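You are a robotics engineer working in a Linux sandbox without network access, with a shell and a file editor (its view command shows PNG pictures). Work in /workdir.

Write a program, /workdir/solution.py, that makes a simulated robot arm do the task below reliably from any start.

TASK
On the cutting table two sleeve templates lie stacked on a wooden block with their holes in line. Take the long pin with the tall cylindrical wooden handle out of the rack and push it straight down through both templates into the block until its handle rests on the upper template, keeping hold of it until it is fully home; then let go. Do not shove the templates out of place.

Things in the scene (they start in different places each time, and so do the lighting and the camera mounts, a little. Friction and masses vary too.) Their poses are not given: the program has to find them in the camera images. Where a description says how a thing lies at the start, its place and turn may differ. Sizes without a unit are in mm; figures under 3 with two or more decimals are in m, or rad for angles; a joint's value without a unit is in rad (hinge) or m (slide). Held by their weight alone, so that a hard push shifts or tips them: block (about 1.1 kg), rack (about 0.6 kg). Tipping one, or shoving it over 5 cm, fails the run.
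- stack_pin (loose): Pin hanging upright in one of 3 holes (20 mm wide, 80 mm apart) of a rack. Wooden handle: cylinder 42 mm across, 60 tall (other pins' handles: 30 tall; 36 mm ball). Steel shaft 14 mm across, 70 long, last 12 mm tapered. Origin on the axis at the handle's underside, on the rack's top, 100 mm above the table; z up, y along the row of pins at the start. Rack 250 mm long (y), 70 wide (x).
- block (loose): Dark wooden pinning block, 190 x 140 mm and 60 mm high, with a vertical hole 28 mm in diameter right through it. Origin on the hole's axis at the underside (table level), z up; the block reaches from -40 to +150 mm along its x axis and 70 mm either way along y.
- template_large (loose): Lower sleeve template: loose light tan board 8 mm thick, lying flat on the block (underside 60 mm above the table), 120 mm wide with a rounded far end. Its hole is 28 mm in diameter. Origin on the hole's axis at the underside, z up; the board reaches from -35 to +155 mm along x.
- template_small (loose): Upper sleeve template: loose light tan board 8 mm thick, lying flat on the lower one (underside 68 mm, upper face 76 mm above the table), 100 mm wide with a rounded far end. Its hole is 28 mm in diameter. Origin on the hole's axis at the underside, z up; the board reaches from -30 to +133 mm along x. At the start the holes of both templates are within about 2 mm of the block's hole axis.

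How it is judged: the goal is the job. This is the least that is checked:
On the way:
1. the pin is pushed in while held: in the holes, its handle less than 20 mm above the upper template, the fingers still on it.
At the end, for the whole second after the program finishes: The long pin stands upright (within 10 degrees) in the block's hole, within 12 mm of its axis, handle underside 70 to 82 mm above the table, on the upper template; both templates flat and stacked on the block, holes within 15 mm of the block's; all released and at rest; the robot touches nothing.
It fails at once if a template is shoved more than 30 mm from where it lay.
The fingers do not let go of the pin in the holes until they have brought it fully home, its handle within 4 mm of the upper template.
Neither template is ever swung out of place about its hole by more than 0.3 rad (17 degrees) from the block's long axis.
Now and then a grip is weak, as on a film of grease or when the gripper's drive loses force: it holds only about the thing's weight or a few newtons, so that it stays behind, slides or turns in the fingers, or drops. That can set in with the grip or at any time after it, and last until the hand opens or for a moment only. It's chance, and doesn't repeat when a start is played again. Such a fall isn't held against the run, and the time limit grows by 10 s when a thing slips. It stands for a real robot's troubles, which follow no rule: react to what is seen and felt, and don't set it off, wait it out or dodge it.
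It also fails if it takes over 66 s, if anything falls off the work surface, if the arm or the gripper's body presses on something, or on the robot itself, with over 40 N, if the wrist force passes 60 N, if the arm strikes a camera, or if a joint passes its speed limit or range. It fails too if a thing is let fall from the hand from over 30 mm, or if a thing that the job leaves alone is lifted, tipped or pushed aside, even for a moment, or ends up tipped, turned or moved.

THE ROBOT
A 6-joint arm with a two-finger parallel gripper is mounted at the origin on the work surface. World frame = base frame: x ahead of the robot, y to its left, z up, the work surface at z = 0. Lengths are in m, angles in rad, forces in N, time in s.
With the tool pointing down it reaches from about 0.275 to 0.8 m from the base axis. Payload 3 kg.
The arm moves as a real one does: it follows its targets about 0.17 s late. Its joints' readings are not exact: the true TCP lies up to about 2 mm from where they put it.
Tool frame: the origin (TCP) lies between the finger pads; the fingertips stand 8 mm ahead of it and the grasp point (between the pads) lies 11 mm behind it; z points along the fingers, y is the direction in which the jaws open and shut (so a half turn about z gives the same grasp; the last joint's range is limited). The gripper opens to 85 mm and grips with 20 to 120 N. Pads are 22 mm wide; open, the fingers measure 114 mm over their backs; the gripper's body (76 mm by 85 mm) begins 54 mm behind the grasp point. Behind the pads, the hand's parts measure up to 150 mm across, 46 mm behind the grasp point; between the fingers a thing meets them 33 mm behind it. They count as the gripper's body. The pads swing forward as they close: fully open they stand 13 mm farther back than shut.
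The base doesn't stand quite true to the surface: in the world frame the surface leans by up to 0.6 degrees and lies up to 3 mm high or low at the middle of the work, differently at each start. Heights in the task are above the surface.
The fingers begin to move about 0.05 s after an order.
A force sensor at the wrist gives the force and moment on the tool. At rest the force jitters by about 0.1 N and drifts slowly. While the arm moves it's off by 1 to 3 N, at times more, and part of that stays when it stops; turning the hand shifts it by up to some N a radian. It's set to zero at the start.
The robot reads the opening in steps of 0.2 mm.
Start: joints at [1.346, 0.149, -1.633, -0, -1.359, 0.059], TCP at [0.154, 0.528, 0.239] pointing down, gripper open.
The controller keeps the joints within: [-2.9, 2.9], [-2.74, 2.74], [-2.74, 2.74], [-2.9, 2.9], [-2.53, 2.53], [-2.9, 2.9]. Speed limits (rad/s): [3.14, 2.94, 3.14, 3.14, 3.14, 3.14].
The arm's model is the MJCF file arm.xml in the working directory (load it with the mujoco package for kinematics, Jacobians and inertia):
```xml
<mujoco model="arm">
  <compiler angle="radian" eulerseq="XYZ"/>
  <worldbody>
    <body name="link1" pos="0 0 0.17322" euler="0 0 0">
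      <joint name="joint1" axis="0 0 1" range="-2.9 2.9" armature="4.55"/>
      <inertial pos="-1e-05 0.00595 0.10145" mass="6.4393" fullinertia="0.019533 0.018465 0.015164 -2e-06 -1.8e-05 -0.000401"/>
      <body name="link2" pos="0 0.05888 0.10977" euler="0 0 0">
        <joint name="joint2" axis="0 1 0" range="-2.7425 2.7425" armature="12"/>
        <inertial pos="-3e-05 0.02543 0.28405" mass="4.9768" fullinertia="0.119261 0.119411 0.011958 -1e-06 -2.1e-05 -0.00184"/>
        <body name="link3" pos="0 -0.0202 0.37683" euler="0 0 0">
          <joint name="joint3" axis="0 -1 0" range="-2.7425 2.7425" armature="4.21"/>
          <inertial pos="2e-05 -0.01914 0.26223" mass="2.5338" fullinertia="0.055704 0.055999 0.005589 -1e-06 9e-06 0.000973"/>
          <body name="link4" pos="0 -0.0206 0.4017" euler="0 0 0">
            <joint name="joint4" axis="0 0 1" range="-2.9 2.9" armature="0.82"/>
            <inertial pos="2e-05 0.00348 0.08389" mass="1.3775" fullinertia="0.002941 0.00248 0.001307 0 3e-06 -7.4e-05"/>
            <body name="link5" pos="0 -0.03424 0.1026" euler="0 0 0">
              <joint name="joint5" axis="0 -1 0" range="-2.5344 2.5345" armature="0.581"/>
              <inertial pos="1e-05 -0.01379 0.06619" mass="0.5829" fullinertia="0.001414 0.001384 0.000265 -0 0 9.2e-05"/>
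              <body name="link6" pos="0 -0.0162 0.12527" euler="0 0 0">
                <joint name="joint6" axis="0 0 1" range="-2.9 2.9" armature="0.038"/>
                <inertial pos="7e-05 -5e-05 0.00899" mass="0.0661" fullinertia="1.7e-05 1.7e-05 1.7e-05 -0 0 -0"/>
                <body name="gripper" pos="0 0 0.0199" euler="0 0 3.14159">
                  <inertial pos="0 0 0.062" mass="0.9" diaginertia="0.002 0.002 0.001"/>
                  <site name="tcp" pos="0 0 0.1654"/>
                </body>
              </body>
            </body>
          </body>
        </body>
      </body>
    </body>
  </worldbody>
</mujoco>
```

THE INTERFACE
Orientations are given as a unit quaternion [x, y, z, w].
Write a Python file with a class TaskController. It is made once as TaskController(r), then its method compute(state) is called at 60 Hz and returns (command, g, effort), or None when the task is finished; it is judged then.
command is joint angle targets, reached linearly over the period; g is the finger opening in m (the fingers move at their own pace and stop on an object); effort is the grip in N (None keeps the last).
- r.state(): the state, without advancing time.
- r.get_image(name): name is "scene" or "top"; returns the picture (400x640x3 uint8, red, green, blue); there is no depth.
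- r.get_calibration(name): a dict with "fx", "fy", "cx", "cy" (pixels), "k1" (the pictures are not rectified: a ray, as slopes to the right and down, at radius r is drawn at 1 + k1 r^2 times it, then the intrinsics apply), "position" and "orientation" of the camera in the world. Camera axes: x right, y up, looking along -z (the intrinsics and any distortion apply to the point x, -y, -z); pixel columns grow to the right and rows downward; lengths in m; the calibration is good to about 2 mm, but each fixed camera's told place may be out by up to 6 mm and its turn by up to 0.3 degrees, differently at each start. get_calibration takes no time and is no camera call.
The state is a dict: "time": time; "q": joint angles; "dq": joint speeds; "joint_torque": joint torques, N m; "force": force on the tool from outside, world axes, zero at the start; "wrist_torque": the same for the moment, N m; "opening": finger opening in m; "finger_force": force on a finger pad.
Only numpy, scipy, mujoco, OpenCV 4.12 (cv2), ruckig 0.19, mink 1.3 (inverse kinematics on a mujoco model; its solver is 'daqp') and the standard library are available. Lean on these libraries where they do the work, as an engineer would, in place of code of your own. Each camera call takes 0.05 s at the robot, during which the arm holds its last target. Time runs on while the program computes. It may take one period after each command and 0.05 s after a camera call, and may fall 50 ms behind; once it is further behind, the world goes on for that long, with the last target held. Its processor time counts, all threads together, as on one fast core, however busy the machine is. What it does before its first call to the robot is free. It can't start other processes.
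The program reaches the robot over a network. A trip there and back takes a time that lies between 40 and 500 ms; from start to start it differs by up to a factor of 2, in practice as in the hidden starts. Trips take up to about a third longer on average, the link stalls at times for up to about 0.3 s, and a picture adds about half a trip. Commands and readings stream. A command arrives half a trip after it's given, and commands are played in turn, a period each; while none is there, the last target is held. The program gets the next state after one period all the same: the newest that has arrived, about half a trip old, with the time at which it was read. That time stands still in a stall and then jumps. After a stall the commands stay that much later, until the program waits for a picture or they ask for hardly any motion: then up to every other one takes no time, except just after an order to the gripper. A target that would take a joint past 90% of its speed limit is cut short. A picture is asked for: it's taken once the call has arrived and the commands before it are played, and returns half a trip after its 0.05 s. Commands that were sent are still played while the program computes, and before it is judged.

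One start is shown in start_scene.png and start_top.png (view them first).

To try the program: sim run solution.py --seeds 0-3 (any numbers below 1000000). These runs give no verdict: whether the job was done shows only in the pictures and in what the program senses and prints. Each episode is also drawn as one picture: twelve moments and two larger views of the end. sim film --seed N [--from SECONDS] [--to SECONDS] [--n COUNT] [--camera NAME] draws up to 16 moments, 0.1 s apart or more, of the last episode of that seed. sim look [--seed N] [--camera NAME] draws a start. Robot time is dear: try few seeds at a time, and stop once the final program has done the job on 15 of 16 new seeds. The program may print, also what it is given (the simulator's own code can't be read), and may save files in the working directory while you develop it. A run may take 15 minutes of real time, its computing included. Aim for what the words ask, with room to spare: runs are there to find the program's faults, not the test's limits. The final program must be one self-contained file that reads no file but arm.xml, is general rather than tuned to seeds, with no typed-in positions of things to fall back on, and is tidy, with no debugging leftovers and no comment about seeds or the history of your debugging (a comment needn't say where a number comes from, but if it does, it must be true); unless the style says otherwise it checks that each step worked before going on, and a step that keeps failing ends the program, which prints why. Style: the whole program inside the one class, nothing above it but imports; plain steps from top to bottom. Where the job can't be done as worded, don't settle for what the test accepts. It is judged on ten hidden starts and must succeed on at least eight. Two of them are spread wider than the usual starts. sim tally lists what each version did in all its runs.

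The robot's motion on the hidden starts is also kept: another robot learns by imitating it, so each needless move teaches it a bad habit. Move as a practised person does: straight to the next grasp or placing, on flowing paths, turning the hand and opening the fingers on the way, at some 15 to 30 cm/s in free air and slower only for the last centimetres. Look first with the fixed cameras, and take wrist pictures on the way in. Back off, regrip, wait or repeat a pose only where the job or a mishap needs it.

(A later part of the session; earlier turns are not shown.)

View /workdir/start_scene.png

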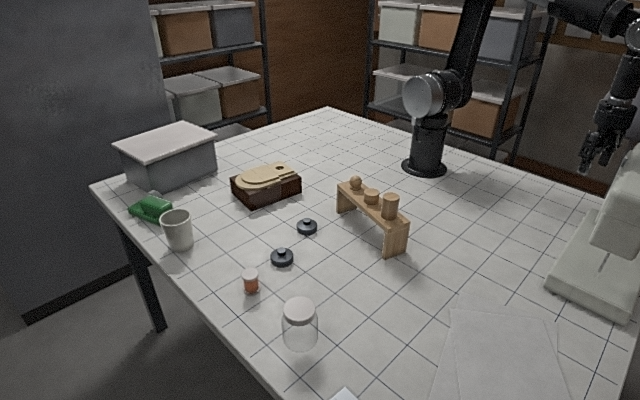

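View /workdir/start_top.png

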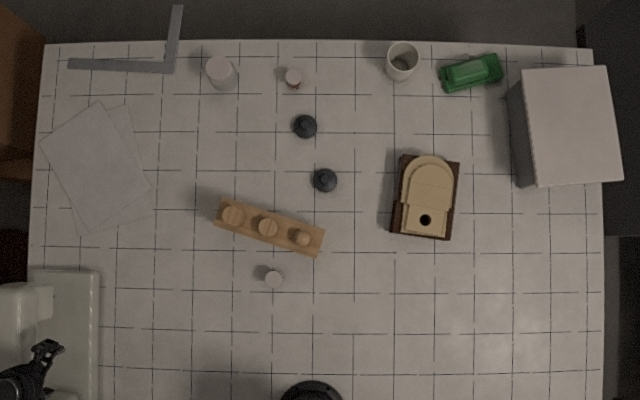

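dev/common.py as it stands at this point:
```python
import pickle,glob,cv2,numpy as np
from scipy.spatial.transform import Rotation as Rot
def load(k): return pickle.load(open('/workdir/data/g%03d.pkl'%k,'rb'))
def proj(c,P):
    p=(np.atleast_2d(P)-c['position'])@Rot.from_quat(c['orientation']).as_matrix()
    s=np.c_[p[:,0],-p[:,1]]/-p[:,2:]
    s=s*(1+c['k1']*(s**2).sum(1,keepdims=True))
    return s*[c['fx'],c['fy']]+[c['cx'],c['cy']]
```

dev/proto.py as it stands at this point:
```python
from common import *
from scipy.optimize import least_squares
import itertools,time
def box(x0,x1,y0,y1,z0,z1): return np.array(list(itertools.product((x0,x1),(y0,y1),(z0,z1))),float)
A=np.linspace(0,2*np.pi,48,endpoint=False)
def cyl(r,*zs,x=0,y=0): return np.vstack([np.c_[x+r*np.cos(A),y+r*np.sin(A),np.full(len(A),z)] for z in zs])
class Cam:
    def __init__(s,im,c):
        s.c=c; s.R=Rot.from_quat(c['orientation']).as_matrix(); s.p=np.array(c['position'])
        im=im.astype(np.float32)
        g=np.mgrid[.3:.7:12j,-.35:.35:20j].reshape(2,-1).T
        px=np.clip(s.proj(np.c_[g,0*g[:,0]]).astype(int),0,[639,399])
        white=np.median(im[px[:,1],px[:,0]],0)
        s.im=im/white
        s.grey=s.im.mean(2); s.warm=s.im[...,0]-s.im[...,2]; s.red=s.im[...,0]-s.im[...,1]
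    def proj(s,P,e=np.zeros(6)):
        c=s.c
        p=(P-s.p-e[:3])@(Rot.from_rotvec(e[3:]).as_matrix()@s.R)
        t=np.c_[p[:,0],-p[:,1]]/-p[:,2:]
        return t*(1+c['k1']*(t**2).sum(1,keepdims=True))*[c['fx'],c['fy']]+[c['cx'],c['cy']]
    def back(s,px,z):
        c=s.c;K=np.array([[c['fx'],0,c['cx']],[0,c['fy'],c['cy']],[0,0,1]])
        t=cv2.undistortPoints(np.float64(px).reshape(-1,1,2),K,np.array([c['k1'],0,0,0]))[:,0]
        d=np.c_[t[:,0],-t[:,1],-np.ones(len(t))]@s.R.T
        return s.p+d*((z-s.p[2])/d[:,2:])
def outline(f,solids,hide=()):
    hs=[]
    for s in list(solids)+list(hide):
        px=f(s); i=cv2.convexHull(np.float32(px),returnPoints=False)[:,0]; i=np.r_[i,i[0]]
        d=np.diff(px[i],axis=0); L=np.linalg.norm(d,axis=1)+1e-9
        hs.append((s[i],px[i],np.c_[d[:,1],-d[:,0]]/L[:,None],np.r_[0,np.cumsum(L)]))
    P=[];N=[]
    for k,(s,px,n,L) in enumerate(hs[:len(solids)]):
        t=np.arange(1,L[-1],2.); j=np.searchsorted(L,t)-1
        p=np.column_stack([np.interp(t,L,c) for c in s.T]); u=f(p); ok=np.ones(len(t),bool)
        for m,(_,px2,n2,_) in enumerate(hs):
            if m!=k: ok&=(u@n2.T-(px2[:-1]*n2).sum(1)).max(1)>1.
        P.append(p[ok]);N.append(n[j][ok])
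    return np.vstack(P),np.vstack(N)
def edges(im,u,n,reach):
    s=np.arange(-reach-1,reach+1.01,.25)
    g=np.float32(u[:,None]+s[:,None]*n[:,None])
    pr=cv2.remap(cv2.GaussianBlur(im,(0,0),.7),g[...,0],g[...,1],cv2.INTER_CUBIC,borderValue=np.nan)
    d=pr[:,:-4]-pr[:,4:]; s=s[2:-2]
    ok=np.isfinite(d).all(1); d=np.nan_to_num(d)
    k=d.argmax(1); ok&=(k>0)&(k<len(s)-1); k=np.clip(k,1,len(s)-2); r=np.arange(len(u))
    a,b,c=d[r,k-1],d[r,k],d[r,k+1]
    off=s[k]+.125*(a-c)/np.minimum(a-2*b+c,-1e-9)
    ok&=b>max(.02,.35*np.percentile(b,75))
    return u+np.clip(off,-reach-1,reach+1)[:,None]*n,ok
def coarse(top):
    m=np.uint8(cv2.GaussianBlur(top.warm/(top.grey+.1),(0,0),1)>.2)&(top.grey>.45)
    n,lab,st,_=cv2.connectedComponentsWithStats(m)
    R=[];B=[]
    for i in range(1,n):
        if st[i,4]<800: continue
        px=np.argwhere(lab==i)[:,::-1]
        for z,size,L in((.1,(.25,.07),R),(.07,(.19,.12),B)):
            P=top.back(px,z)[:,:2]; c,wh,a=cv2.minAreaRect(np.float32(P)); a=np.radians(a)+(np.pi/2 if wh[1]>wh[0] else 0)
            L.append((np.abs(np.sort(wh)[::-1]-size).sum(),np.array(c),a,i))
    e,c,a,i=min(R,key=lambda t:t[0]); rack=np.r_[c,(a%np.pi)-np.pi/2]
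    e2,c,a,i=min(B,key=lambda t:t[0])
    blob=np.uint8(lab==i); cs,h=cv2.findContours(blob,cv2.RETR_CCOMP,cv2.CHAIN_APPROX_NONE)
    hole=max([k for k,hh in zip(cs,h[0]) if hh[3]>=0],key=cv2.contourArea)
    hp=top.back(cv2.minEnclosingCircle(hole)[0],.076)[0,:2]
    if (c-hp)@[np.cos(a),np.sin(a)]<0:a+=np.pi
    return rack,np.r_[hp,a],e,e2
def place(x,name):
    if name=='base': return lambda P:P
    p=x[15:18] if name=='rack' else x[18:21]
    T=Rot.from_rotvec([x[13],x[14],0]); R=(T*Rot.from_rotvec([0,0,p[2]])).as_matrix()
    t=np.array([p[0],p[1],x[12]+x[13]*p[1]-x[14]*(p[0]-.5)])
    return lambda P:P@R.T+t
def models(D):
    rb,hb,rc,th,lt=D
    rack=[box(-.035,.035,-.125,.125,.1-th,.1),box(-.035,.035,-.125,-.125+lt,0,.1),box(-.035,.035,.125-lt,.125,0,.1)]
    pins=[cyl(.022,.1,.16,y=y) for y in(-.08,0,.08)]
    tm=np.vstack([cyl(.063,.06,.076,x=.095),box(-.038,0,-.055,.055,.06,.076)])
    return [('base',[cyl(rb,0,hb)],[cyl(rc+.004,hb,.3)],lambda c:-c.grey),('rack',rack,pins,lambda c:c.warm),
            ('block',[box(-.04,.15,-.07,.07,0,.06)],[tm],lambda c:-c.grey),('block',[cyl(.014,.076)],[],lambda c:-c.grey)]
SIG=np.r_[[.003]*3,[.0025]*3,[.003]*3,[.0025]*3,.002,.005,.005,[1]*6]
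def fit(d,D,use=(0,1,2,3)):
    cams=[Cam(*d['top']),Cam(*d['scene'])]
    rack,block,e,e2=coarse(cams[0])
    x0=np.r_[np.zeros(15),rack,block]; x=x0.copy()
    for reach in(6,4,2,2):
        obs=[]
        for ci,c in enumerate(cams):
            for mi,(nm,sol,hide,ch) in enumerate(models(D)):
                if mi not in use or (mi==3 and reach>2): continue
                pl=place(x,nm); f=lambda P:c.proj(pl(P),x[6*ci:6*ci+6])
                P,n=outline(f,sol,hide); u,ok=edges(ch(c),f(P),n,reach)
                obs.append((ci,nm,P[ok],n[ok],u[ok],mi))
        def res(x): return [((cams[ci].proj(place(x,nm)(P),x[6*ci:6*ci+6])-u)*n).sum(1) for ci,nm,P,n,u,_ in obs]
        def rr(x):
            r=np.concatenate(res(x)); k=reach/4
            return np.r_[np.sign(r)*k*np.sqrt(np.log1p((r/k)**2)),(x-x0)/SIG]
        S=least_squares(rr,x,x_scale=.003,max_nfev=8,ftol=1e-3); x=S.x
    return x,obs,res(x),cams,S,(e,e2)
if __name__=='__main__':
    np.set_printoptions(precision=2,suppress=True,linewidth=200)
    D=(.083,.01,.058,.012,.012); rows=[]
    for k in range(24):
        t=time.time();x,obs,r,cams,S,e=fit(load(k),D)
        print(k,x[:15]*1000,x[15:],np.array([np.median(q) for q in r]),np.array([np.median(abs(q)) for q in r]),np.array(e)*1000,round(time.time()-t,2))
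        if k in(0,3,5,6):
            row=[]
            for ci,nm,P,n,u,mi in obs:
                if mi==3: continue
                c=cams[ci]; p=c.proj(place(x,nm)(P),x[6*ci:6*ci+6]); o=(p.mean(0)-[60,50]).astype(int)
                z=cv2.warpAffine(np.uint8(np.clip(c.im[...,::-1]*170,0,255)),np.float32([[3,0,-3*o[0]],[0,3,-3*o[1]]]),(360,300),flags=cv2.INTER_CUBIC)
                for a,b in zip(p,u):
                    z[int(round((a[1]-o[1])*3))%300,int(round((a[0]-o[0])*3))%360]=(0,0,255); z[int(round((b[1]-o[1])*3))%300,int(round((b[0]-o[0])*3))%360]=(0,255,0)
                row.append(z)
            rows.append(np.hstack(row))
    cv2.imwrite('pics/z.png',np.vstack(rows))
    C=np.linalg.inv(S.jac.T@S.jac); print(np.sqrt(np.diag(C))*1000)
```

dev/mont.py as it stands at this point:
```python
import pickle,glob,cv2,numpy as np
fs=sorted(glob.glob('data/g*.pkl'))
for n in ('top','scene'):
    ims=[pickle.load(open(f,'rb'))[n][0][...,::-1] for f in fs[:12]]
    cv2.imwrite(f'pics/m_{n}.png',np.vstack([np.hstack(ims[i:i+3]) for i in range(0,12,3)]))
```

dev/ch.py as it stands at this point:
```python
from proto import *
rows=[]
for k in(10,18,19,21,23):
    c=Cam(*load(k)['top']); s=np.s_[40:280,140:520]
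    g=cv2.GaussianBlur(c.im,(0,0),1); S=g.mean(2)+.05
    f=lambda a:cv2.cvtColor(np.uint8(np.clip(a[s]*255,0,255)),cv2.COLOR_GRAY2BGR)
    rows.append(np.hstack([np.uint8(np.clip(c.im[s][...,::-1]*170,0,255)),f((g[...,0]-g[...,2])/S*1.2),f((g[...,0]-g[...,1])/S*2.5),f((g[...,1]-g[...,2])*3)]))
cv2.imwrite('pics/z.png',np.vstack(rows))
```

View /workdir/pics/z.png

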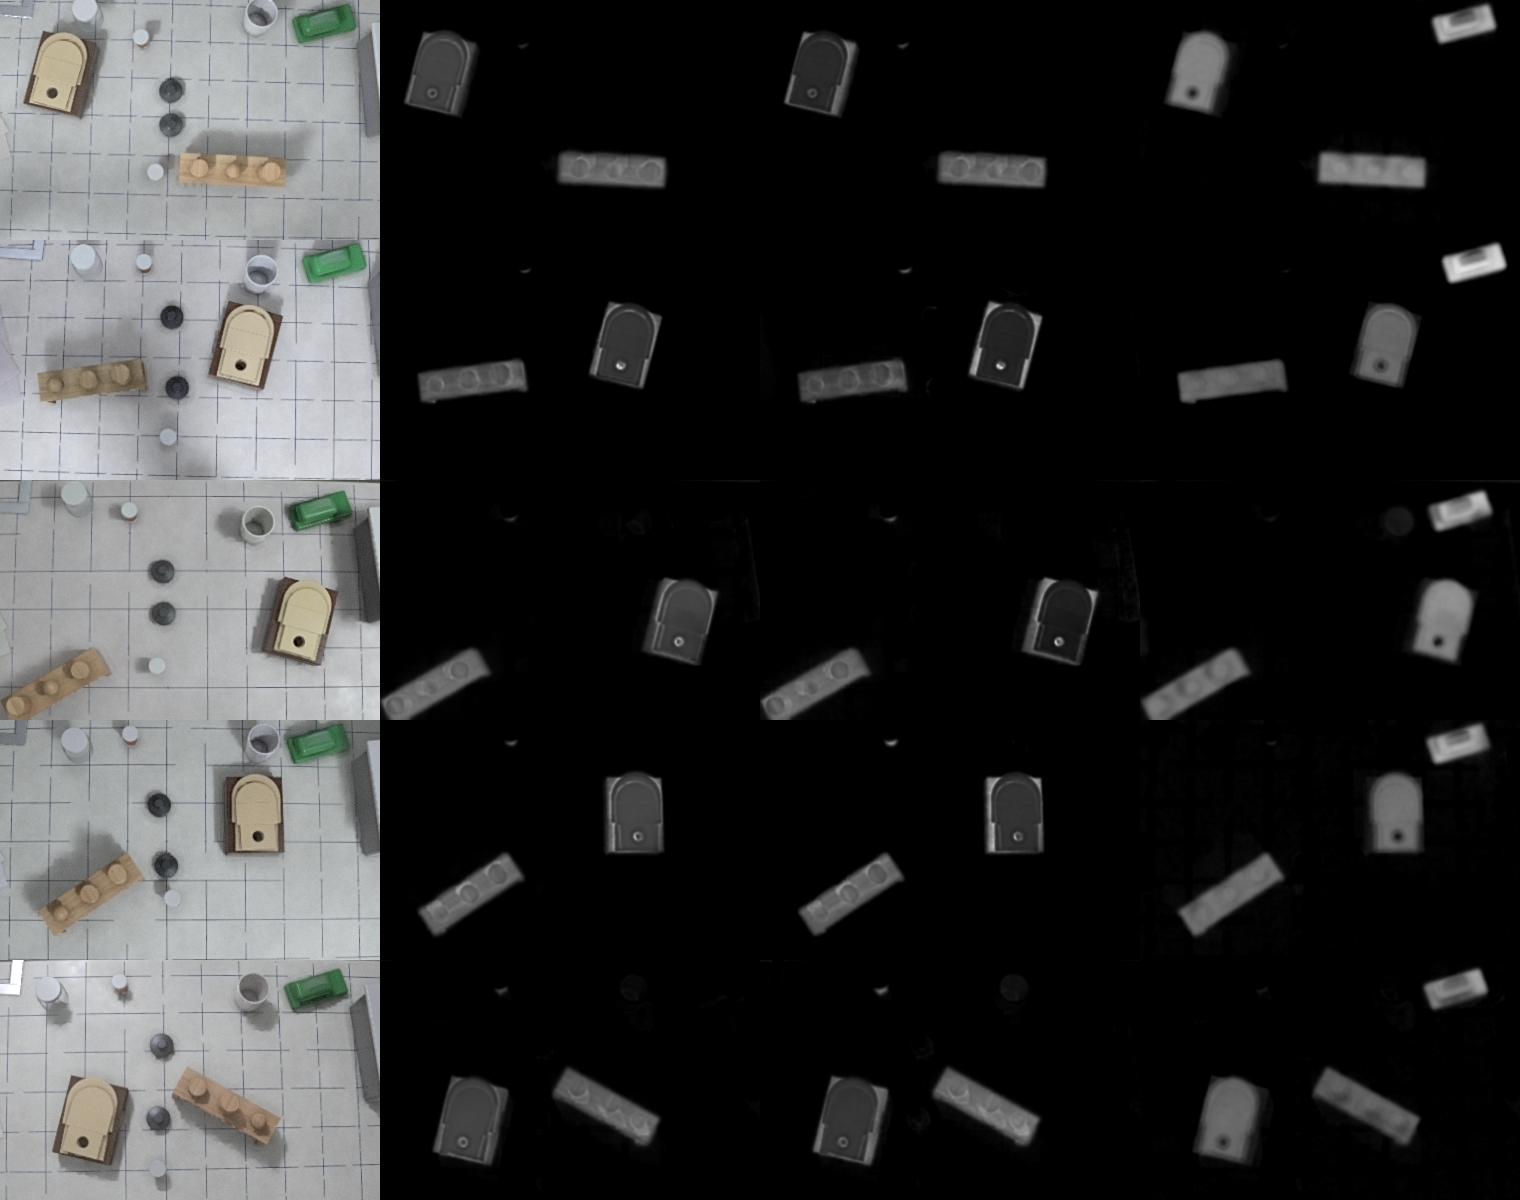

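```bash
cd /workdir; python - <<'E'
s=open('dev/proto.py').read()
a=s.index('def coarse'); b=s.index('def place')
s=s[:a]+'''def coarse(top):
    g=cv2.GaussianBlur(top.im,(0,0),1)
    m=np.uint8((g[...,0]-g[...,2])/(g.mean(2)+.1)>.13)
    n,lab,st,_=cv2.connectedComponentsWithStats(cv2.morphologyEx(m,cv2.MORPH_OPEN,np.ones((5,5))))
    R=[];B=[]
    for i in range(1,n):
        if st[i,4]<800: continue
        px=np.argwhere(lab==i)[:,::-1]
        for z,size,L in((.09,(.255,.075),R),(.05,(.195,.145),B)):
            P=top.back(px,z)[:,:2]; c,wh,a=cv2.minAreaRect(np.float32(P)); a=np.radians(a)+(np.pi/2 if wh[1]>wh[0] else 0)
            L.append((np.abs(np.sort(wh)[::-1]-size).sum(),np.array(c),a,i))
    e,c,a,i=min(R,key=lambda t:t[0]); rack=np.r_[c,(a%np.pi)-np.pi/2]
    e2,c,a,i=min(B,key=lambda t:t[0])
    ax=np.array([np.cos(a),np.sin(a)])
    gr=np.mgrid[-.015:.015:16j,-.015:.015:16j].reshape(2,-1).T
    cand=np.vstack([c-.055*ax+gr,c+.055*ax+gr]); px=top.proj(np.c_[cand,np.full(len(cand),.07)]).round().astype(int)
    k=cv2.GaussianBlur(top.grey,(0,0),3)[px[:,1],px[:,0]].argmin()
    return rack,np.r_[cand[k],a+np.pi*(k>=len(gr))],e,e2
'''+s[b:]
open('dev/proto.py','w').write(s)
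E
python dev/proto.py | cut -c1-260; cat > dev/dims.py <<'E'
from proto import *
np.set_printoptions(precision=2,suppress=True,linewidth=200)
ds=[load(k) for k in range(24)]
for D in [(.083,.01,.058,.012,.012),(.0825,.01,.058,.012,.012),(.083,.013,.058,.012,.012),(.083,.007,.058,.012,.012),(.083,.01,.058,.015,.012),(.083,.01,.058,.010,.012),(.083,.01,.058,.012,.015),(.083,.01,.058,.012,.010)]:
    F=[fit(d,D,use=(0,1,2)) for d in ds]
    print(D,np.mean([f[0][:15] for f in F],0)*1000,np.mean([[np.mean(np.minimum(abs(q),1)) for q in f[2]] for f in F],0)*10)
E
python dev/dims.py
```

```text
0 [ 2.03 -3.56  2.76 -2.96 -2.25  0.21  0.37  2.85  1.94  0.49 -0.25 -1.33 -2.99 -1.1   3.47] [ 0.47  0.13 -0.11  0.55 -0.14  0.27] [ 0.02 -0.05  0.41  0.28  0.08  0.22  0.18  0.38] [0.15 0.2  0.43 0.28 0.15 0.31 0.25 0.38] [4.09 9.1 ] 0.35
1 [-2.85 -1.6  -0.03 -1.06  2.51  0.38  4.37  1.2  -2.35  0.25 -3.36  1.02  0.06  3.37 -1.53] [ 0.53 -0.26 -0.32  0.55  0.15  5.99] [-0.03  0.03  0.08  0.55  0.09  0.16  0.06  0.21] [0.15 0.28 0.18 0.68 0.21 0.2  0.1  0.3 ] [15.41 10.03] 0.33
2 [-1.14 -0.47  3.75 -1.6   0.27  1.02  0.56  3.43 -2.08  0.51 -1.01 -3.42 -0.61 12.88  1.49] [ 0.6   0.23 -0.54  0.51 -0.32  6.15] [-0.14  0.03  0.09  0.83 -0.11  0.28  0.02  0.23] [0.22 0.29 0.13 0.83 0.14 0.3  0.12 0.42] [12.83 13.41] 0.29
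3 [-2.99 -0.52 -1.37 -0.28  2.22  1.19  3.68 -0.88  3.68 -3.05  0.58  1.24 -0.77  3.8   0.1 ] [ 0.45 -0.28 -0.37  0.4   0.19  6.04] [ 0.   -0.07  0.06  0.4  -0.08  0.15  0.18  0.22] [0.17 0.23 0.1  0.4  0.1  0.23 0.18 0.3 ] [21.35  4.67] 0.31
4 [-1.11  1.64 -0.39  0.92  0.64 -1.5   0.13  0.88  2.79 -0.4   3.34  0.36  0.69  0.95 -2.86] [ 0.54  0.26 -0.1   0.58 -0.29  0.04] [-0.18 -0.3   0.07  0.32 -0.27 -0.01  0.13  0.29] [0.33 0.49 0.19 0.32 0.29 0.21 0.13 0.42] [13.96  3.42] 0.32
5 [-0.11 -2.13  1.08 -1.68  0.21  2.24  1.44 -0.18 -3.15  2.11 -5.23 -0.85 -2.1  -4.53  4.13] [ 0.51 -0.23  0.16  0.66  0.19  6.03] [-0.02  0.04 -0.09  0.86  0.27  0.23  0.05  0.09] [0.19 0.18 0.17 0.86 0.35 0.27 0.12 0.13] [5.33 7.63] 0.42
6 [ 0.52  0.4   0.47  0.5   0.17  0.12  0.02  2.1   0.84  0.22 -0.66 -1.93 -1.82  0.26 -1.01] [ 0.58 -0.12  0.15  0.56  0.23  6.2 ] [-0.02  0.18 -0.04  0.38  0.13  0.08  0.08  0.12] [0.15 0.3  0.2  0.38 0.21 0.25 0.18 0.23] [1.26 6.47] 0.25
7 [-0.34  1.51  0.41  1.25 -0.11 -2.15  0.22  2.38  2.54 -0.18  1.15 -0.18 -1.71  0.73  0.73] [ 0.45 -0.26 -0.29  0.5   0.14  0.17] [ 0.01 -0.18  0.2   0.85 -0.02  0.06  0.02  0.06] [0.21 0.42 0.22 0.85 0.11 0.17 0.1  0.2 ] [13.66  8.08] 0.27
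8 [-1.72  0.64  1.87  0.31  1.75 -1.94  1.14 -1.48 -1.62 -0.52 -1.67  3.41 -0.25  3.31 -0.42] [ 0.56  0.28  0.37  0.41 -0.2   6.12] [-0.06  0.08  0.04  0.38 -0.06 -0.05  0.13  0.24] [0.14 0.18 0.14 0.38 0.09 0.36 0.14 0.34] [18.01  2.05] 0.26
9 [-4.1  -1.49  1.57 -1.13  3.45  1.38  2.62 -0.68  2.96 -1.22 -0.6   0.75 -2.31 -2.42  3.08] [ 0.62  0.21  0.32  0.56 -0.15  0.16] [-0.04 -0.03  0.07  0.69  0.06 -0.04  0.17  0.34] [0.2  0.21 0.19 0.69 0.13 0.26 0.17 0.47] [13.25  5.42] 0.32
10 [-1.15 -1.22 -1.54 -0.59  1.42  1.89  1.89 -2.37  1.8  -2.3  -0.99  1.23 -1.52 -0.55 -0.63] [ 0.47 -0.15 -0.02  0.64  0.29  6.07] [-0.3  -0.31  0.06  0.44  0.16  0.07  0.06  0.11] [0.33 0.39 0.29 0.72 0.24 0.21 0.12 0.16] [1.74 8.29] 0.28
11 [ 1.87  0.61  1.02  0.1  -2.08 -1.77  0.35  2.63  1.46  1.13  0.51 -0.33 -1.34 -0.4   0.34] [ 0.4  -0.3  -0.22  0.47  0.13  6.  ] [-0.11 -0.11  0.33  0.48 -0.12  0.22  0.13  0.11] [0.33 0.28 0.36 0.48 0.14 0.24 0.19 0.11] [16.97  8.49] 0.35
12 [-1.11 -2.78  1.67 -2.6   0.53  0.47 -0.68 -1.44  0.84  0.36  2.68  1.17  1.01 -3.95 -0.52] [ 0.59  0.25 -0.35  0.55 -0.21  6.08] [-0.03 -0.11  0.06  0.5  -0.11  0.09  0.14  0.18] [0.22 0.27 0.35 0.5  0.11 0.21 0.16 0.18] [14.22  9.95] 0.32
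13 [-4.82 -2.28 -0.38 -2.07  4.15  0.33  3.76  0.94  1.94 -0.99 -0.8   1.24 -0.39  2.69  1.8 ] [ 0.53  0.35 -0.48  0.58 -0.09  6.14] [-0.09 -0.16  0.01  0.32  0.02  0.24  0.13  0.14] [0.23 0.36 0.13 0.43 0.13 0.33 0.15 0.41] [22.18  9.24] 0.28
14 [ 0.19 -1.68  1.01 -1.31 -0.57 -0.64 -0.12 -0.22  2.27 -0.69  2.    1.27 -0.5  -1.48  0.13] [ 0.54  0.23  0.57  0.46 -0.14  0.22] [-0.17  0.17  0.13  0.26 -0.2   0.02  0.18  0.07] [0.27 0.36 0.16 0.29 0.2  0.18 0.18 0.19] [9.94 8.12] 0.32
15 [-0.56 -1.69  0.   -1.76  0.62 -1.45  1.57  1.16  4.48 -2.31  1.21  1.62 -1.28  5.6   1.63] [ 0.6  -0.12  0.1   0.47  0.18  6.01] [-0.18 -0.1   0.09  0.58 -0.13  0.07  0.2   0.12] [0.31 0.24 0.18 0.79 0.15 0.26 0.2  0.47] [4.79 5.88] 0.29
16 [ 1.64 -3.21 -1.3  -2.45 -1.12 -0.48 -2.74  1.89  1.59 -0.14  1.46 -1.2  -0.75  0.06 -0.18] [ 0.44 -0.25  0.09  0.63  0.17  6.21] [-0.08 -0.19 -0.03  0.8   0.01  0.21  0.05  0.39] [0.19 0.27 0.26 0.8  0.12 0.37 0.13 0.39] [6.74 8.54] 0.31
17 [ 1.82  1.55 -0.97  1.21 -1.35 -0.97 -0.9  -1.17  3.8  -1.42  1.62  1.07 -1.64 -2.93  1.34] [ 0.45  0.2   0.34  0.53 -0.19  6.19] [ 0.02 -0.15  0.01  0.42  0.09 -0.05  0.11  0.28] [0.14 0.27 0.15 0.42 0.16 0.21 0.12 0.28] [12.66  7.97] 0.29
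18 [-2.44 -2.37  3.52 -1.87  1.39 -0.8  -0.55 -1.08  2.35 -1.1   3.53  2.13  0.21 -1.2   0.72] [ 0.52  0.21  0.16  0.57 -0.15  6.03] [-0.17  0.14  0.15  0.66 -0.27  0.03  0.2   0.36] [0.33 0.23 0.16 0.66 0.27 0.18 0.27 0.36] [2.07 9.39] 0.31
19 [-4.03 -1.12  2.89 -1.44  3.75  0.22  0.14 -0.19 -0.64  0.17 -1.05  0.36 -1.11  2.35  0.6 ] [ 0.4   0.27  0.53  0.51 -0.31  6.02] [-0.14 -0.13  0.05  0.24 -0.03 -0.01  0.12  0.31] [0.19 0.4  0.12 0.25 0.08 0.16 0.14 0.36] [14.24  4.67] 0.31
20 [-0.3   0.23  0.68  0.44 -0.09  0.59  2.96 -1.69  1.59 -1.42 -1.78  2.02 -2.48 -1.38  1.78] [ 0.5   0.13 -0.17  0.47 -0.16  0.09] [ 0.04 -0.23  0.35  0.39 -0.01  0.05  0.09  0.14] [0.2  0.33 0.35 0.39 0.11 0.2  0.1  0.23] [2.7  5.66] 0.33
21 [-0.19  2.11 -0.24  1.31  0.26 -3.94  0.51  1.71  1.17  2.55  2.12  2.15  0.78 -6.37 -4.08] [ 0.46  0.18  0.58  0.6  -0.22  0.01] [-0.1  -0.03  0.1   0.59 -0.15 -0.01  0.18  0.28] [0.29 0.34 0.17 0.66 0.15 0.23 0.19 0.28] [5.7  8.68] 0.35
22 [-1.09  0.19 -0.4   0.05  1.14  2.35  2.28 -1.89  0.68 -0.48  0.94  0.09  0.97 -2.14 -3.84] [ 0.64 -0.17 -0.08  0.61  0.22  6.05] [-0.16 -0.28 -0.06  0.41 -0.07  0.15  0.1   0.19] [0.32 0.45 0.27 0.41 0.13 0.24 0.2  0.19] [13.96  7.07] 0.3
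23 [-2.41 -3.47 -1.17 -2.61  2.14 -0.    2.35  1.95 -0.19  0.87 -2.31  0.45 -0.78 -1.31  1.44] [ 0.55 -0.14 -0.52  0.47  0.19  6.03] [-0.04 -0.13 -0.03  0.41  0.19  0.08  0.09  0.15] [0.16 0.4  0.08 0.44 0.24 0.15 0.13 0.29] [6.69 1.71] 0.27
[2.22 2.18 2.19 1.8  1.69 1.87 2.04 2.13 2.21 2.09 1.72 1.68 1.33 3.71 4.3  1.37 1.8  4.12 1.06 1.08 4.65]
(0.083, 0.01, 0.058, 0.012, 0.012) [-1.03 -0.83  0.51 -0.81  0.81 -0.11  0.91  0.28  1.1  -0.3   0.06  0.52 -0.74  0.25  0.54] [2.88 3.75 3.11 2.17 2.95 1.98]
(0.0825, 0.01, 0.058, 0.012, 0.012) [-1.24 -0.86  0.66 -0.84  1.03 -0.16  0.62  0.22  1.09 -0.3   0.15  0.5  -0.75  0.23  0.55] [3.32 3.73 3.1  2.46 3.01 1.98]
(0.083, 0.013, 0.058, 0.012, 0.012) [-1.03 -0.83  0.51 -0.82  0.8  -0.07  1.04  0.33  1.16 -0.31  0.15  0.5  -0.7   0.2   0.55] [2.9  3.76 3.1  2.39 3.01 1.96]
(0.083, 0.007, 0.058, 0.012, 0.012) [-1.03 -0.82  0.47 -0.82  0.83 -0.08  0.82  0.23  1.09 -0.26 -0.07  0.49 -0.82  0.27  0.5 ] [2.9  3.79 3.14 2.35 3.   2.  ]
(0.083, 0.01, 0.058, 0.015, 0.012) [-1.16 -0.81  0.58 -0.77  0.71  0.08  1.28  0.31  0.77 -0.39  0.31  0.46 -0.43  1.21 -0.42] [2.94 3.69 3.18 2.13 3.01 1.97]
(0.083, 0.01, 0.058, 0.01, 0.012) [-0.95 -0.84  0.47 -0.84  0.86 -0.23  0.73  0.26  1.29 -0.2  -0.05  0.58 -0.94 -0.42  0.75] [2.88 3.8  3.12 2.16 3.59 1.97]
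(0.083, 0.01, 0.058, 0.012, 0.015) [-1.02 -0.81  0.42 -0.81  0.83 -0.08  0.86  0.21  1.1  -0.21  0.07  0.52 -0.65 -0.15  0.59] [2.87 3.82 3.11 2.17 4.   1.96]
(0.083, 0.01, 0.058, 0.012, 0.01) [-1.03 -0.89  0.54 -0.84  0.8  -0.31  1.11  0.57  1.25 -0.39  0.04  0.59 -0.94  0.79  0.2 ] [2.93 3.8  3.15 2.17 2.76 1.94]
```

```bash
cd /workdir; cat > solution.py <<'E'
import itertools
from types import SimpleNamespace

import cv2
import mink
import mujoco
import numpy as np
import ruckig
from scipy.optimize import least_squares
from scipy.spatial.transform import Rotation


class TaskController:
    """Takes the long pin from the rack and pushes it home through the templates."""

    DT = 1 / 60
    UP = np.array([0.0, 0.0, 1.0])
    HANDLE_RADIUS, HANDLE_HEIGHT, SHAFT_LENGTH = 0.021, 0.060, 0.070
    RACK_TOP, STACK_TOP = 0.100, 0.076
    SLOTS = (-0.08, 0.0, 0.08)
    GRIP_HEIGHT = 0.022     # TCP above the handle's underside
    OPEN, EFFORT = 0.072, 30.0

    def __init__(self, r):
        cv2.setNumThreads(1)
        self.r = r
        model = mujoco.MjModel.from_xml_path("arm.xml")
        self.arm = mink.Configuration(model)
        self.sensed = mink.Configuration(model)
        self.task = mink.FrameTask("tcp", "site", position_cost=1.0, orientation_cost=0.3)
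        self.limits = [mink.ConfigurationLimit(model)]
        self.state = r.state()
        self.arm.update(self.state["q"])
        self.position, self.rotation = self.tool_pose()
        self.opening = 0.085
        self.steps = self.job()

    def compute(self, state):
        self.state = state
        try:
            next(self.steps)
        except StopIteration:
            return None
        return self.arm.q, self.opening, self.EFFORT

    def job(self):
        self.survey()
        pin = self.rack(np.array([0, self.slot, self.RACK_TOP]))
        hole = self.block(np.array([0, 0, self.STACK_TOP]))
        across = self.rack(np.array([1.0, 0, 0])) - self.rack(np.zeros(3))
        turn = self.hand_rotation(-self.UP, across, pin)
        grip = pin + self.GRIP_HEIGHT * self.UP
        self.opening = self.OPEN
        yield from self.move([self.leg(grip + 0.09 * self.UP, turn, blend=0.04), self.leg(grip, speed=0.15)])
        self.opening = 0.0
        yield from self.wait(0.9)
        self.look("scene")
        seat = hole + self.GRIP_HEIGHT * self.UP
        high = grip + 0.135 * self.UP
        yield from self.move([self.leg(high, speed=0.2, blend=0.035), self.leg([*seat[:2], high[2]], blend=0.04),
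                              self.leg(seat + 0.11 * self.UP, speed=0.15)])
        yield from self.wait(0.15)
        self.look("scene")
        self.look("top")
        rest = self.state["force"]
        hit = yield from self.move([self.leg(seat + 0.008 * self.UP, speed=0.08, blend=0.004),
                                    self.leg(seat - 0.008 * self.UP, speed=0.015)],
                                   lambda: np.linalg.norm(self.state["force"] - rest) > 7)
        print("hit", hit, (self.tool_pose()[0] - seat) * 1000, (self.position - seat) * 1000)
        yield from self.wait(0.6)
        self.look("scene")
        self.opening = self.OPEN
        yield from self.wait(0.4)
        yield from self.move([self.leg(seat + 0.09 * self.UP, speed=0.2)])
        yield from self.wait(0.2)
        self.look("scene")

    # ---------------------------------------------------------------- motion

    def tool_pose(self):
        self.sensed.update(self.state["q"])
        pose = self.sensed.get_transform_frame_to_world("tcp", "site")
        return pose.translation(), Rotation.from_matrix(pose.rotation().as_matrix())

    def hand_rotation(self, along, jaws, at):
        jaws = jaws - along * (jaws @ along)
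        jaws = jaws / np.linalg.norm(jaws)
        options = [Rotation.from_matrix(np.column_stack([np.cross(y, along), y, along])) for y in (jaws, -jaws)]
        swing = np.arctan2(at[1], at[0]) - np.arctan2(self.position[1], self.position[0])
        swung = Rotation.from_rotvec(swing * self.UP) * self.rotation
        return min(options, key=lambda option: (option * swung.inv()).magnitude())

    @staticmethod
    def leg(position, rotation=None, speed=0.3, blend=0.0):
        return np.asarray(position), rotation, speed, blend

    def profile(self, length, speed):
        limits = ruckig.InputParameter(1)
        limits.target_position = [length]
        limits.max_velocity, limits.max_acceleration, limits.max_jerk = [speed], [0.8], [6.0]
        path = ruckig.Trajectory(1)
        ruckig.Ruckig(1).calculate(limits, path)
        times = np.minimum(np.arange(0, path.duration + self.DT, self.DT), path.duration)
        return np.array([path.at_time(t)[0][0] for t in times]) / length

    def move(self, legs, stop=lambda: False):
        def polar(p):
            return np.array([np.hypot(p[0], p[1]), np.arctan2(p[1], p[0]), p[2]])

        origin, facing = polar(self.position), self.rotation
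        here, turned, start, plan = origin, facing, 0, []
        for position, rotation, speed, blend in legs:
            shift = polar(position) - here
            rotation = turned if rotation is None else rotation
            turn = (rotation * turned.inv()).as_rotvec()
            length = max(np.linalg.norm(shift * [1, here[0] + shift[0] / 2, 1]), 0.25 * np.linalg.norm(turn), 1e-5)
            share = self.profile(length, speed)
            plan.append((start + np.arange(len(share)), share, shift, turn))
            start += np.searchsorted(share, 1 - blend / length - 1e-9)
            here, turned = here + shift, rotation
        end = max(ticks[-1] for ticks, *_ in plan)
        tick, pace, stopped = 0.0, 1.0, False
        while tick < end and pace > 0:
            stopped = stopped or stop()
            if stopped:
                pace -= 0.5
            tick += max(pace, 0)
            point, self.rotation = origin, facing
            for ticks, share, shift, turn in plan:
                done = np.interp(tick, ticks, share)
                point = point + done * shift
                self.rotation = Rotation.from_rotvec(done * turn) * self.rotation
            self.position = np.array([point[0] * np.cos(point[1]), point[0] * np.sin(point[1]), point[2]])
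            self.solve(self.arm, self.position, self.rotation, 2)
            yield
        return stopped

    def solve(self, arm, position, rotation, rounds):
        self.task.set_target(mink.SE3.from_rotation_and_translation(mink.SO3.from_matrix(rotation.as_matrix()), position))
        for _ in range(rounds):
            arm.integrate_inplace(mink.solve_ik(arm, [self.task], 1.0, "daqp", 1e-5, limits=self.limits), 1.0)

    def wait(self, seconds):
        for _ in range(round(seconds / self.DT)):
            yield

    # ---------------------------------------------------------------- vision

    def look(self, name):
        picture = self.r.get_image(name).astype(np.float32)
        self.state = self.r.state()
        told = self.r.get_calibration(name)
        view = SimpleNamespace(
            position=np.array(told["position"]), rotation=Rotation.from_quat(told["orientation"]).as_matrix(),
            focal=np.array([told["fx"], told["fy"]]), centre=np.array([told["cx"], told["cy"]]), k1=told["k1"])
        ground = np.mgrid[0.3:0.7:12j, -0.35:0.35:20j, 0:1].reshape(3, -1).T
        white = np.median([self.sample(picture[..., c], self.project(view, ground)) for c in range(3)], axis=1)
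        red, green, blue = cv2.split(cv2.GaussianBlur(picture / white, (0, 0), 0.7))
        view.dark, view.warm, view.red = -(red + green + blue) / 3, red - blue, red - green
        view.wood = view.warm / (0.1 - view.dark) > 0.13
        return view

    @staticmethod
    def sample(image, pixels, outside=0.0):
        grid = np.float32(pixels).reshape(-1, pixels.shape[-2], 2)
        return cv2.remap(image, grid, None, cv2.INTER_CUBIC, borderValue=outside).reshape(pixels.shape[:-1])

    @staticmethod
    def project(view, points, error=np.zeros(6)):
        local = (points - view.position - error[:3]) @ (cv2.Rodrigues(error[3:])[0] @ view.rotation)
        slopes = local[:, :2] * [1, -1] / -local[:, 2:]
        return slopes * (1 + view.k1 * (slopes ** 2).sum(1, keepdims=True)) * view.focal + view.centre

    @staticmethod
    def unproject(view, pixels, height):
        slopes = np.float64((pixels - view.centre) / view.focal).reshape(-1, 1, 2)
        slopes = cv2.undistortPoints(slopes, np.eye(3), np.array([view.k1, 0, 0, 0]))[:, 0]
        rays = np.c_[slopes * [1, -1], -np.ones(len(slopes))] @ view.rotation.T
        return view.position + rays * (height - view.position[2]) / rays[:, 2:]

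    @staticmethod
    def box(xs, ys, zs):
        return np.array(list(itertools.product(xs, ys, zs)), float)

    @staticmethod
    def lathe(*rings, x=0.0, y=0.0):
        angles = np.linspace(0, 2 * np.pi, 48, endpoint=False)
        return np.array([(x + r * np.cos(a), y + r * np.sin(a), z) for r, z in rings for a in angles])

    @staticmethod
    def outline(to_pixels, solids, covers=()):
        hulls = []
        for solid in [*solids, *covers]:
            pixels = to_pixels(solid)
            order = cv2.convexHull(np.float32(pixels), returnPoints=False)[:, 0]
            order = np.r_[order, order[0]]
            sides = np.diff(pixels[order], axis=0)
            lengths = np.linalg.norm(sides, axis=1) + 1e-9
            normals = sides[:, ::-1] * [1, -1] / lengths[:, None]
            hulls.append((solid[order], np.r_[0, np.cumsum(lengths)], normals, (pixels[order[:-1]] * normals).sum(1)))
        all_points, all_normals = [], []
        for k, (corners, run, normals, _) in enumerate(hulls[:len(solids)]):
            at = np.arange(1, run[-1], 2.0)
            points = np.column_stack([np.interp(at, run, c) for c in corners.T])
            pixels, seen = to_pixels(points), np.ones(len(at), bool)
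            for _, _, other_normals, offsets in hulls[:k] + hulls[k + 1:]:
                seen &= (pixels @ other_normals.T - offsets).max(1) > 1
            all_points.append(points[seen])
            all_normals.append(normals[np.searchsorted(run, at) - 1][seen])
        return np.vstack(all_points), np.vstack(all_normals)

    def edges(self, image, pixels, normals, reach):
        steps = np.arange(-reach - 1, reach + 1.01, 0.125)
        levels = self.sample(image, pixels[:, None] + steps[:, None] * normals[:, None], np.nan)
        falls = np.nan_to_num(levels[:, :-8] - levels[:, 8:])
        best, fall = falls.argmax(1), falls.max(1)
        found = np.isfinite(levels).all(1) & (best > 0) & (best < falls.shape[1] - 1)
        found &= fall > max(0.02, 0.35 * np.percentile(fall, 75))
        return pixels + steps[best + 4, None] * normals, found

    def fit(self, parts, guess, spread, reaches):
        x = guess
        for reach in reaches:
            matches = []
            for to_pixels, image, solids, covers in parts:
                points, normals = self.outline(lambda p: to_pixels(x, p), solids, covers)
                pixels, found = self.edges(image, to_pixels(x, points), normals, reach)
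                matches.append((to_pixels, points[found], normals[found], pixels[found]))

            def gaps(x):
                return [((to_pixels(x, p) - u) * n).sum(1) for to_pixels, p, n, u in matches]

            def residuals(x):
                gap = np.concatenate(gaps(x)) * 4 / reach
                return np.r_[np.sign(gap) * np.sqrt(np.log1p(gap ** 2)) * reach / 4, (x - guess) / spread]

            x = least_squares(residuals, x, x_scale=0.003, max_nfev=8, ftol=1e-3).x
        return x, [int((abs(gap) < 0.8).sum()) for gap in gaps(x)]

    def rough_pose(self, top, size, height):
        mask = cv2.morphologyEx(np.uint8(top.wood), cv2.MORPH_OPEN, np.ones((5, 5)))
        options = []
        for contour in cv2.findContours(mask, cv2.RETR_LIST, cv2.CHAIN_APPROX_NONE)[0]:
            centre, sides, angle = cv2.minAreaRect(np.float32(self.unproject(top, contour[:, 0], height)[:, :2]))
            misfit = abs(np.sort(sides) - size).sum()
            options.append((misfit, *centre, np.radians(angle) + np.pi / 2 * (sides[1] > sides[0])))
        return np.array(min(options)[1:])

    @staticmethod
    def on_table(table, pose):
        height, lean_x, lean_y = table
        rotation = cv2.Rodrigues(np.array([lean_x, lean_y, 0]))[0] @ cv2.Rodrigues(np.array([0, 0, pose[2]]))[0]
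        origin = np.array([pose[0], pose[1], height + lean_x * pose[1] - lean_y * (pose[0] - 0.5)])
        return lambda points: points @ rotation.T + origin

    def survey(self):
        views = top, scene = self.look("top"), self.look("scene")
        rack = self.rough_pose(top, (0.075, 0.255), 0.09) - [0, 0, np.pi / 2]
        block = self.rough_pose(top, (0.145, 0.195), 0.05)
        patch = np.mgrid[0.04:0.07:16j, -0.015:0.015:16j, 0.07:1].reshape(3, -1).T
        spots = self.on_table(np.zeros(3), block)(np.vstack([patch, patch * [-1, 1, 1]]))
        darkest = self.sample(cv2.GaussianBlur(top.dark, (0, 0), 3), self.project(top, spots)).argmax()
        block = np.r_[spots[darkest, :2], block[2] + np.pi * (darkest < len(patch))]

        flange, column = self.lathe((0.0833, 0), (0.0833, 0.01)), self.lathe((0.062, 0.01), (0.062, 0.3))
        bench = [self.box((-0.035, 0.035), ys, (z, self.RACK_TOP))
                 for ys, z in (((-0.125, 0.125), 0.087), ((-0.125, -0.115), 0), ((0.115, 0.125), 0))]
        handles = [self.lathe((0.022, 0.1), (0.022, 0.16), y=y) for y in self.SLOTS]
        slab = self.box((-0.04, 0.15), (-0.07, 0.07), (0, 0.06))
        boards = np.vstack([self.lathe((0.063, 0.06), (0.063, 0.076), x=0.095),
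                            self.box((-0.038, 0), (-0.055, 0.055), (0.06, 0.076))])

        def seen(k, pose=None):
            return lambda x, points: self.project(
                views[k], points if pose is None else self.on_table(x[12:15], x[pose])(points), x[6 * k:6 * k + 6])

        parts = []
        for k, view in enumerate(views):
            parts += [(seen(k), view.dark, [flange], [column]),
                      (seen(k, slice(15, 18)), view.warm, bench, handles),
                      (seen(k, slice(18, 21)), view.dark, [slab], [boards])]
        spread = np.r_[([0.003] * 3 + [0.0025] * 3) * 2, 0.002, 0.005, 0.005, np.ones(6)]
        x, support = self.fit(parts, np.r_[np.zeros(15), rack, block], spread, (6, 4, 2, 2))
        self.rack, self.block = self.on_table(x[12:15], x[15:18]), self.on_table(x[12:15], x[18:21])
        for view, error in zip(views, (x[:6], x[6:12])):
            view.position, view.rotation = view.position + error[:3], cv2.Rodrigues(error[3:])[0] @ view.rotation
        self.x, self.support, self.views = x, support, views
        self.slot = self.tall_slot(views)

    def tall_slot(self, views):
        ball = [(0.018 * np.sin(a), 0.021 - 0.018 * np.cos(a)) for a in np.linspace(0.3, 2.9, 9)]
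        kinds = [[(0.021, 0), (0.021, 0.06)], [(0.021, 0), (0.021, 0.03)], ball]
        score = np.zeros((3, 3))
        for view in views:
            def to_pixels(points):
                return self.project(view, self.rack(points + self.RACK_TOP * self.UP))
            for (i, y), (j, rings) in itertools.product(enumerate(self.SLOTS), enumerate(kinds)):
                solids = [self.lathe(*rings, y=y)] + ([self.lathe(rings[-1], y=y)] if len(rings) == 2 else [])
                values = []
                for solid in solids:
                    points, normals = self.outline(to_pixels, [solid])
                    pixels = to_pixels(points)
                    step = sum(abs(self.sample(image, pixels + 0.7 * normals) - self.sample(image, pixels - 0.7 * normals))
                               for image in (view.dark, view.warm))
                    inside = self.sample(np.float32(view.wood), pixels - 1.5 * normals)
                    values.append(np.minimum(step, 0.15) / 0.15 - 2 * (inside < 0.5))
                score[i, j] += np.concatenate(values).mean()
        totals = {order: score[order, range(3)].sum() for order in itertools.permutations(range(3))}
        self.totals = [max(v for o, v in totals.items() if o[0] == i) for i in range(3)]
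        return self.SLOTS[max(totals, key=totals.get)[0]]
E
cat > dev/off.py <<'E'
import sys,time; sys.path.insert(0,'/workdir')
from common import *
from solution import TaskController
np.set_printoptions(precision=2,suppress=True,linewidth=200)
class R:
    def __init__(s,d): s.d=d
    def state(s): return dict(q=np.array([1.346,.149,-1.633,0,-1.359,.059]),time=0)
    def get_image(s,n): return s.d[n][0]
    def get_calibration(s,n): return s.d[n][1]
if __name__=='__main__':
    tiles=[]
    for f in sorted(glob.glob('data/g*.pkl')):
        d=pickle.load(open(f,'rb')); c=TaskController(R(d)); t=time.time(); c.survey()
        s=np.sort(c.totals)
        print(f[-7:-4],c.slot,round(s[2]-s[1],2),c.support,c.x[12:15]*1e3,round(time.time()-t,2))
        p=c.project(c.views[1],c.rack(np.array([[0,c.slot,.16],[0,0,.1]]))); o=p[1]-[60,50]
        z=cv2.warpAffine(d['scene'][0][...,::-1],np.float32([[2,0,-2*o[0]],[0,2,-2*o[1]]]),(240,180),flags=cv2.INTER_CUBIC)
        cv2.circle(z,tuple(((p[0]-o)*2).round().astype(int)),3,(0,0,255),-1); cv2.putText(z,f[-7:-4],(2,14),0,.5,(255,0,0)); tiles.append(z)
    tiles+=[tiles[0]*0]*(-len(tiles)%8)
    cv2.imwrite('pics/z.png',np.vstack([np.hstack(tiles[i:i+8]) for i in range(0,len(tiles),8)]))
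E
cat > dev/log.py <<'E'
import sys,pickle,glob,numpy as np
sys.path.insert(0,'/workdir')
import solution
class Tap:
    def __init__(s,r,L): s.r=r; s.L=L
    def state(s): return s.r.state()
    def get_calibration(s,n): return s.r.get_calibration(n)
    def get_image(s,n):
        im=s.r.get_image(n); s.L['im'].append((n,im,s.r.get_calibration(n),s.r.state())); return im
class TaskController(solution.TaskController):
    def __init__(s,r):
        s.L=dict(im=[],st=[]); s.k=len(glob.glob('/workdir/data/r*.pkl'))
        super().__init__(Tap(r,s.L))
    def compute(s,st):
        out=super().compute(st)
        s.L['st'].append((st,s.position.copy(),s.opening,s.arm.q))
        if out is None or len(s.L['st'])%120==0:
            pickle.dump(s.L,open('/workdir/data/r%03d.pkl'%s.k,'wb'))
        if out is None: print('log',s.k)
        return out
E
python dev/off.py
```

View /workdir/pics/z.png

```text
000 -0.08 2.42 [44, 88, 76, 35, 93, 68] [-3.37  0.67  1.53] 0.37
001 -0.08 1.55 [42, 99, 110, 37, 57, 74] [-0.14  4.34 -1.03] 0.27
002 0.08 1.43 [43, 82, 116, 37, 90, 59] [-0.6  12.85  0.7 ] 0.27
003 0.0 1.38 [43, 108, 60, 37, 54, 73] [-0.57  4.3   0.49] 0.23
004 0.0 2.05 [43, 72, 99, 32, 90, 63] [ 0.9   1.95 -3.48] 0.29
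005 0.08 2.15 [42, 105, 75, 35, 79, 61] [-2.03 -3.77  3.85] 0.34
006 0.0 2.12 [42, 93, 105, 34, 85, 66] [-1.69  1.18 -1.21] 0.27
007 -0.08 0.7 [44, 74, 120, 36, 54, 66] [-1.68  0.05  0.81] 0.27
008 0.08 2.3 [43, 96, 107, 36, 103, 61] [ 0.01  3.39 -0.57] 0.29
009 -0.08 1.22 [45, 75, 107, 37, 101, 66] [-2.2  -0.79  3.05] 0.31
010 -0.08 1.98 [54, 76, 67, 35, 72, 81] [-1.55  1.36 -0.03] 0.26
011 0.08 2.06 [41, 80, 58, 35, 59, 71] [-1.35  0.97  0.12] 0.35
012 0.0 1.92 [40, 102, 53, 36, 90, 62] [ 0.82 -3.25 -1.69] 0.24
013 -0.08 1.94 [48, 88, 100, 36, 93, 68] [-0.46  3.76  0.16] 0.32
014 0.0 2.41 [50, 70, 57, 36, 100, 56] [-0.25 -1.25 -0.54] 0.29
015 -0.08 2.3 [47, 80, 73, 38, 76, 79] [-1.14  6.11  0.85] 0.29
016 -0.08 2.27 [49, 90, 65, 37, 68, 77] [-0.52  1.16 -0.27] 0.29
017 0.0 2.41 [40, 101, 108, 36, 107, 63] [-1.69 -1.23  1.38] 0.3
018 -0.08 1.27 [56, 99, 84, 37, 113, 62] [ 0.18  1.03 -0.32] 0.35
019 0.08 2.68 [39, 102, 77, 36, 96, 53] [-1.1   2.81 -0.51] 0.3
020 0.08 1.57 [43, 76, 60, 36, 85, 63] [-2.31  0.37  0.27] 0.29
021 -0.08 2.15 [49, 88, 59, 37, 104, 65] [ 0.62 -5.68 -3.55] 0.33
022 -0.08 2.11 [53, 68, 96, 37, 69, 87] [ 0.96 -2.04 -4.31] 0.28
023 0.0 0.77 [39, 74, 70, 30, 61, 74] [-0.57  0.27  1.8 ] 0.28
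```

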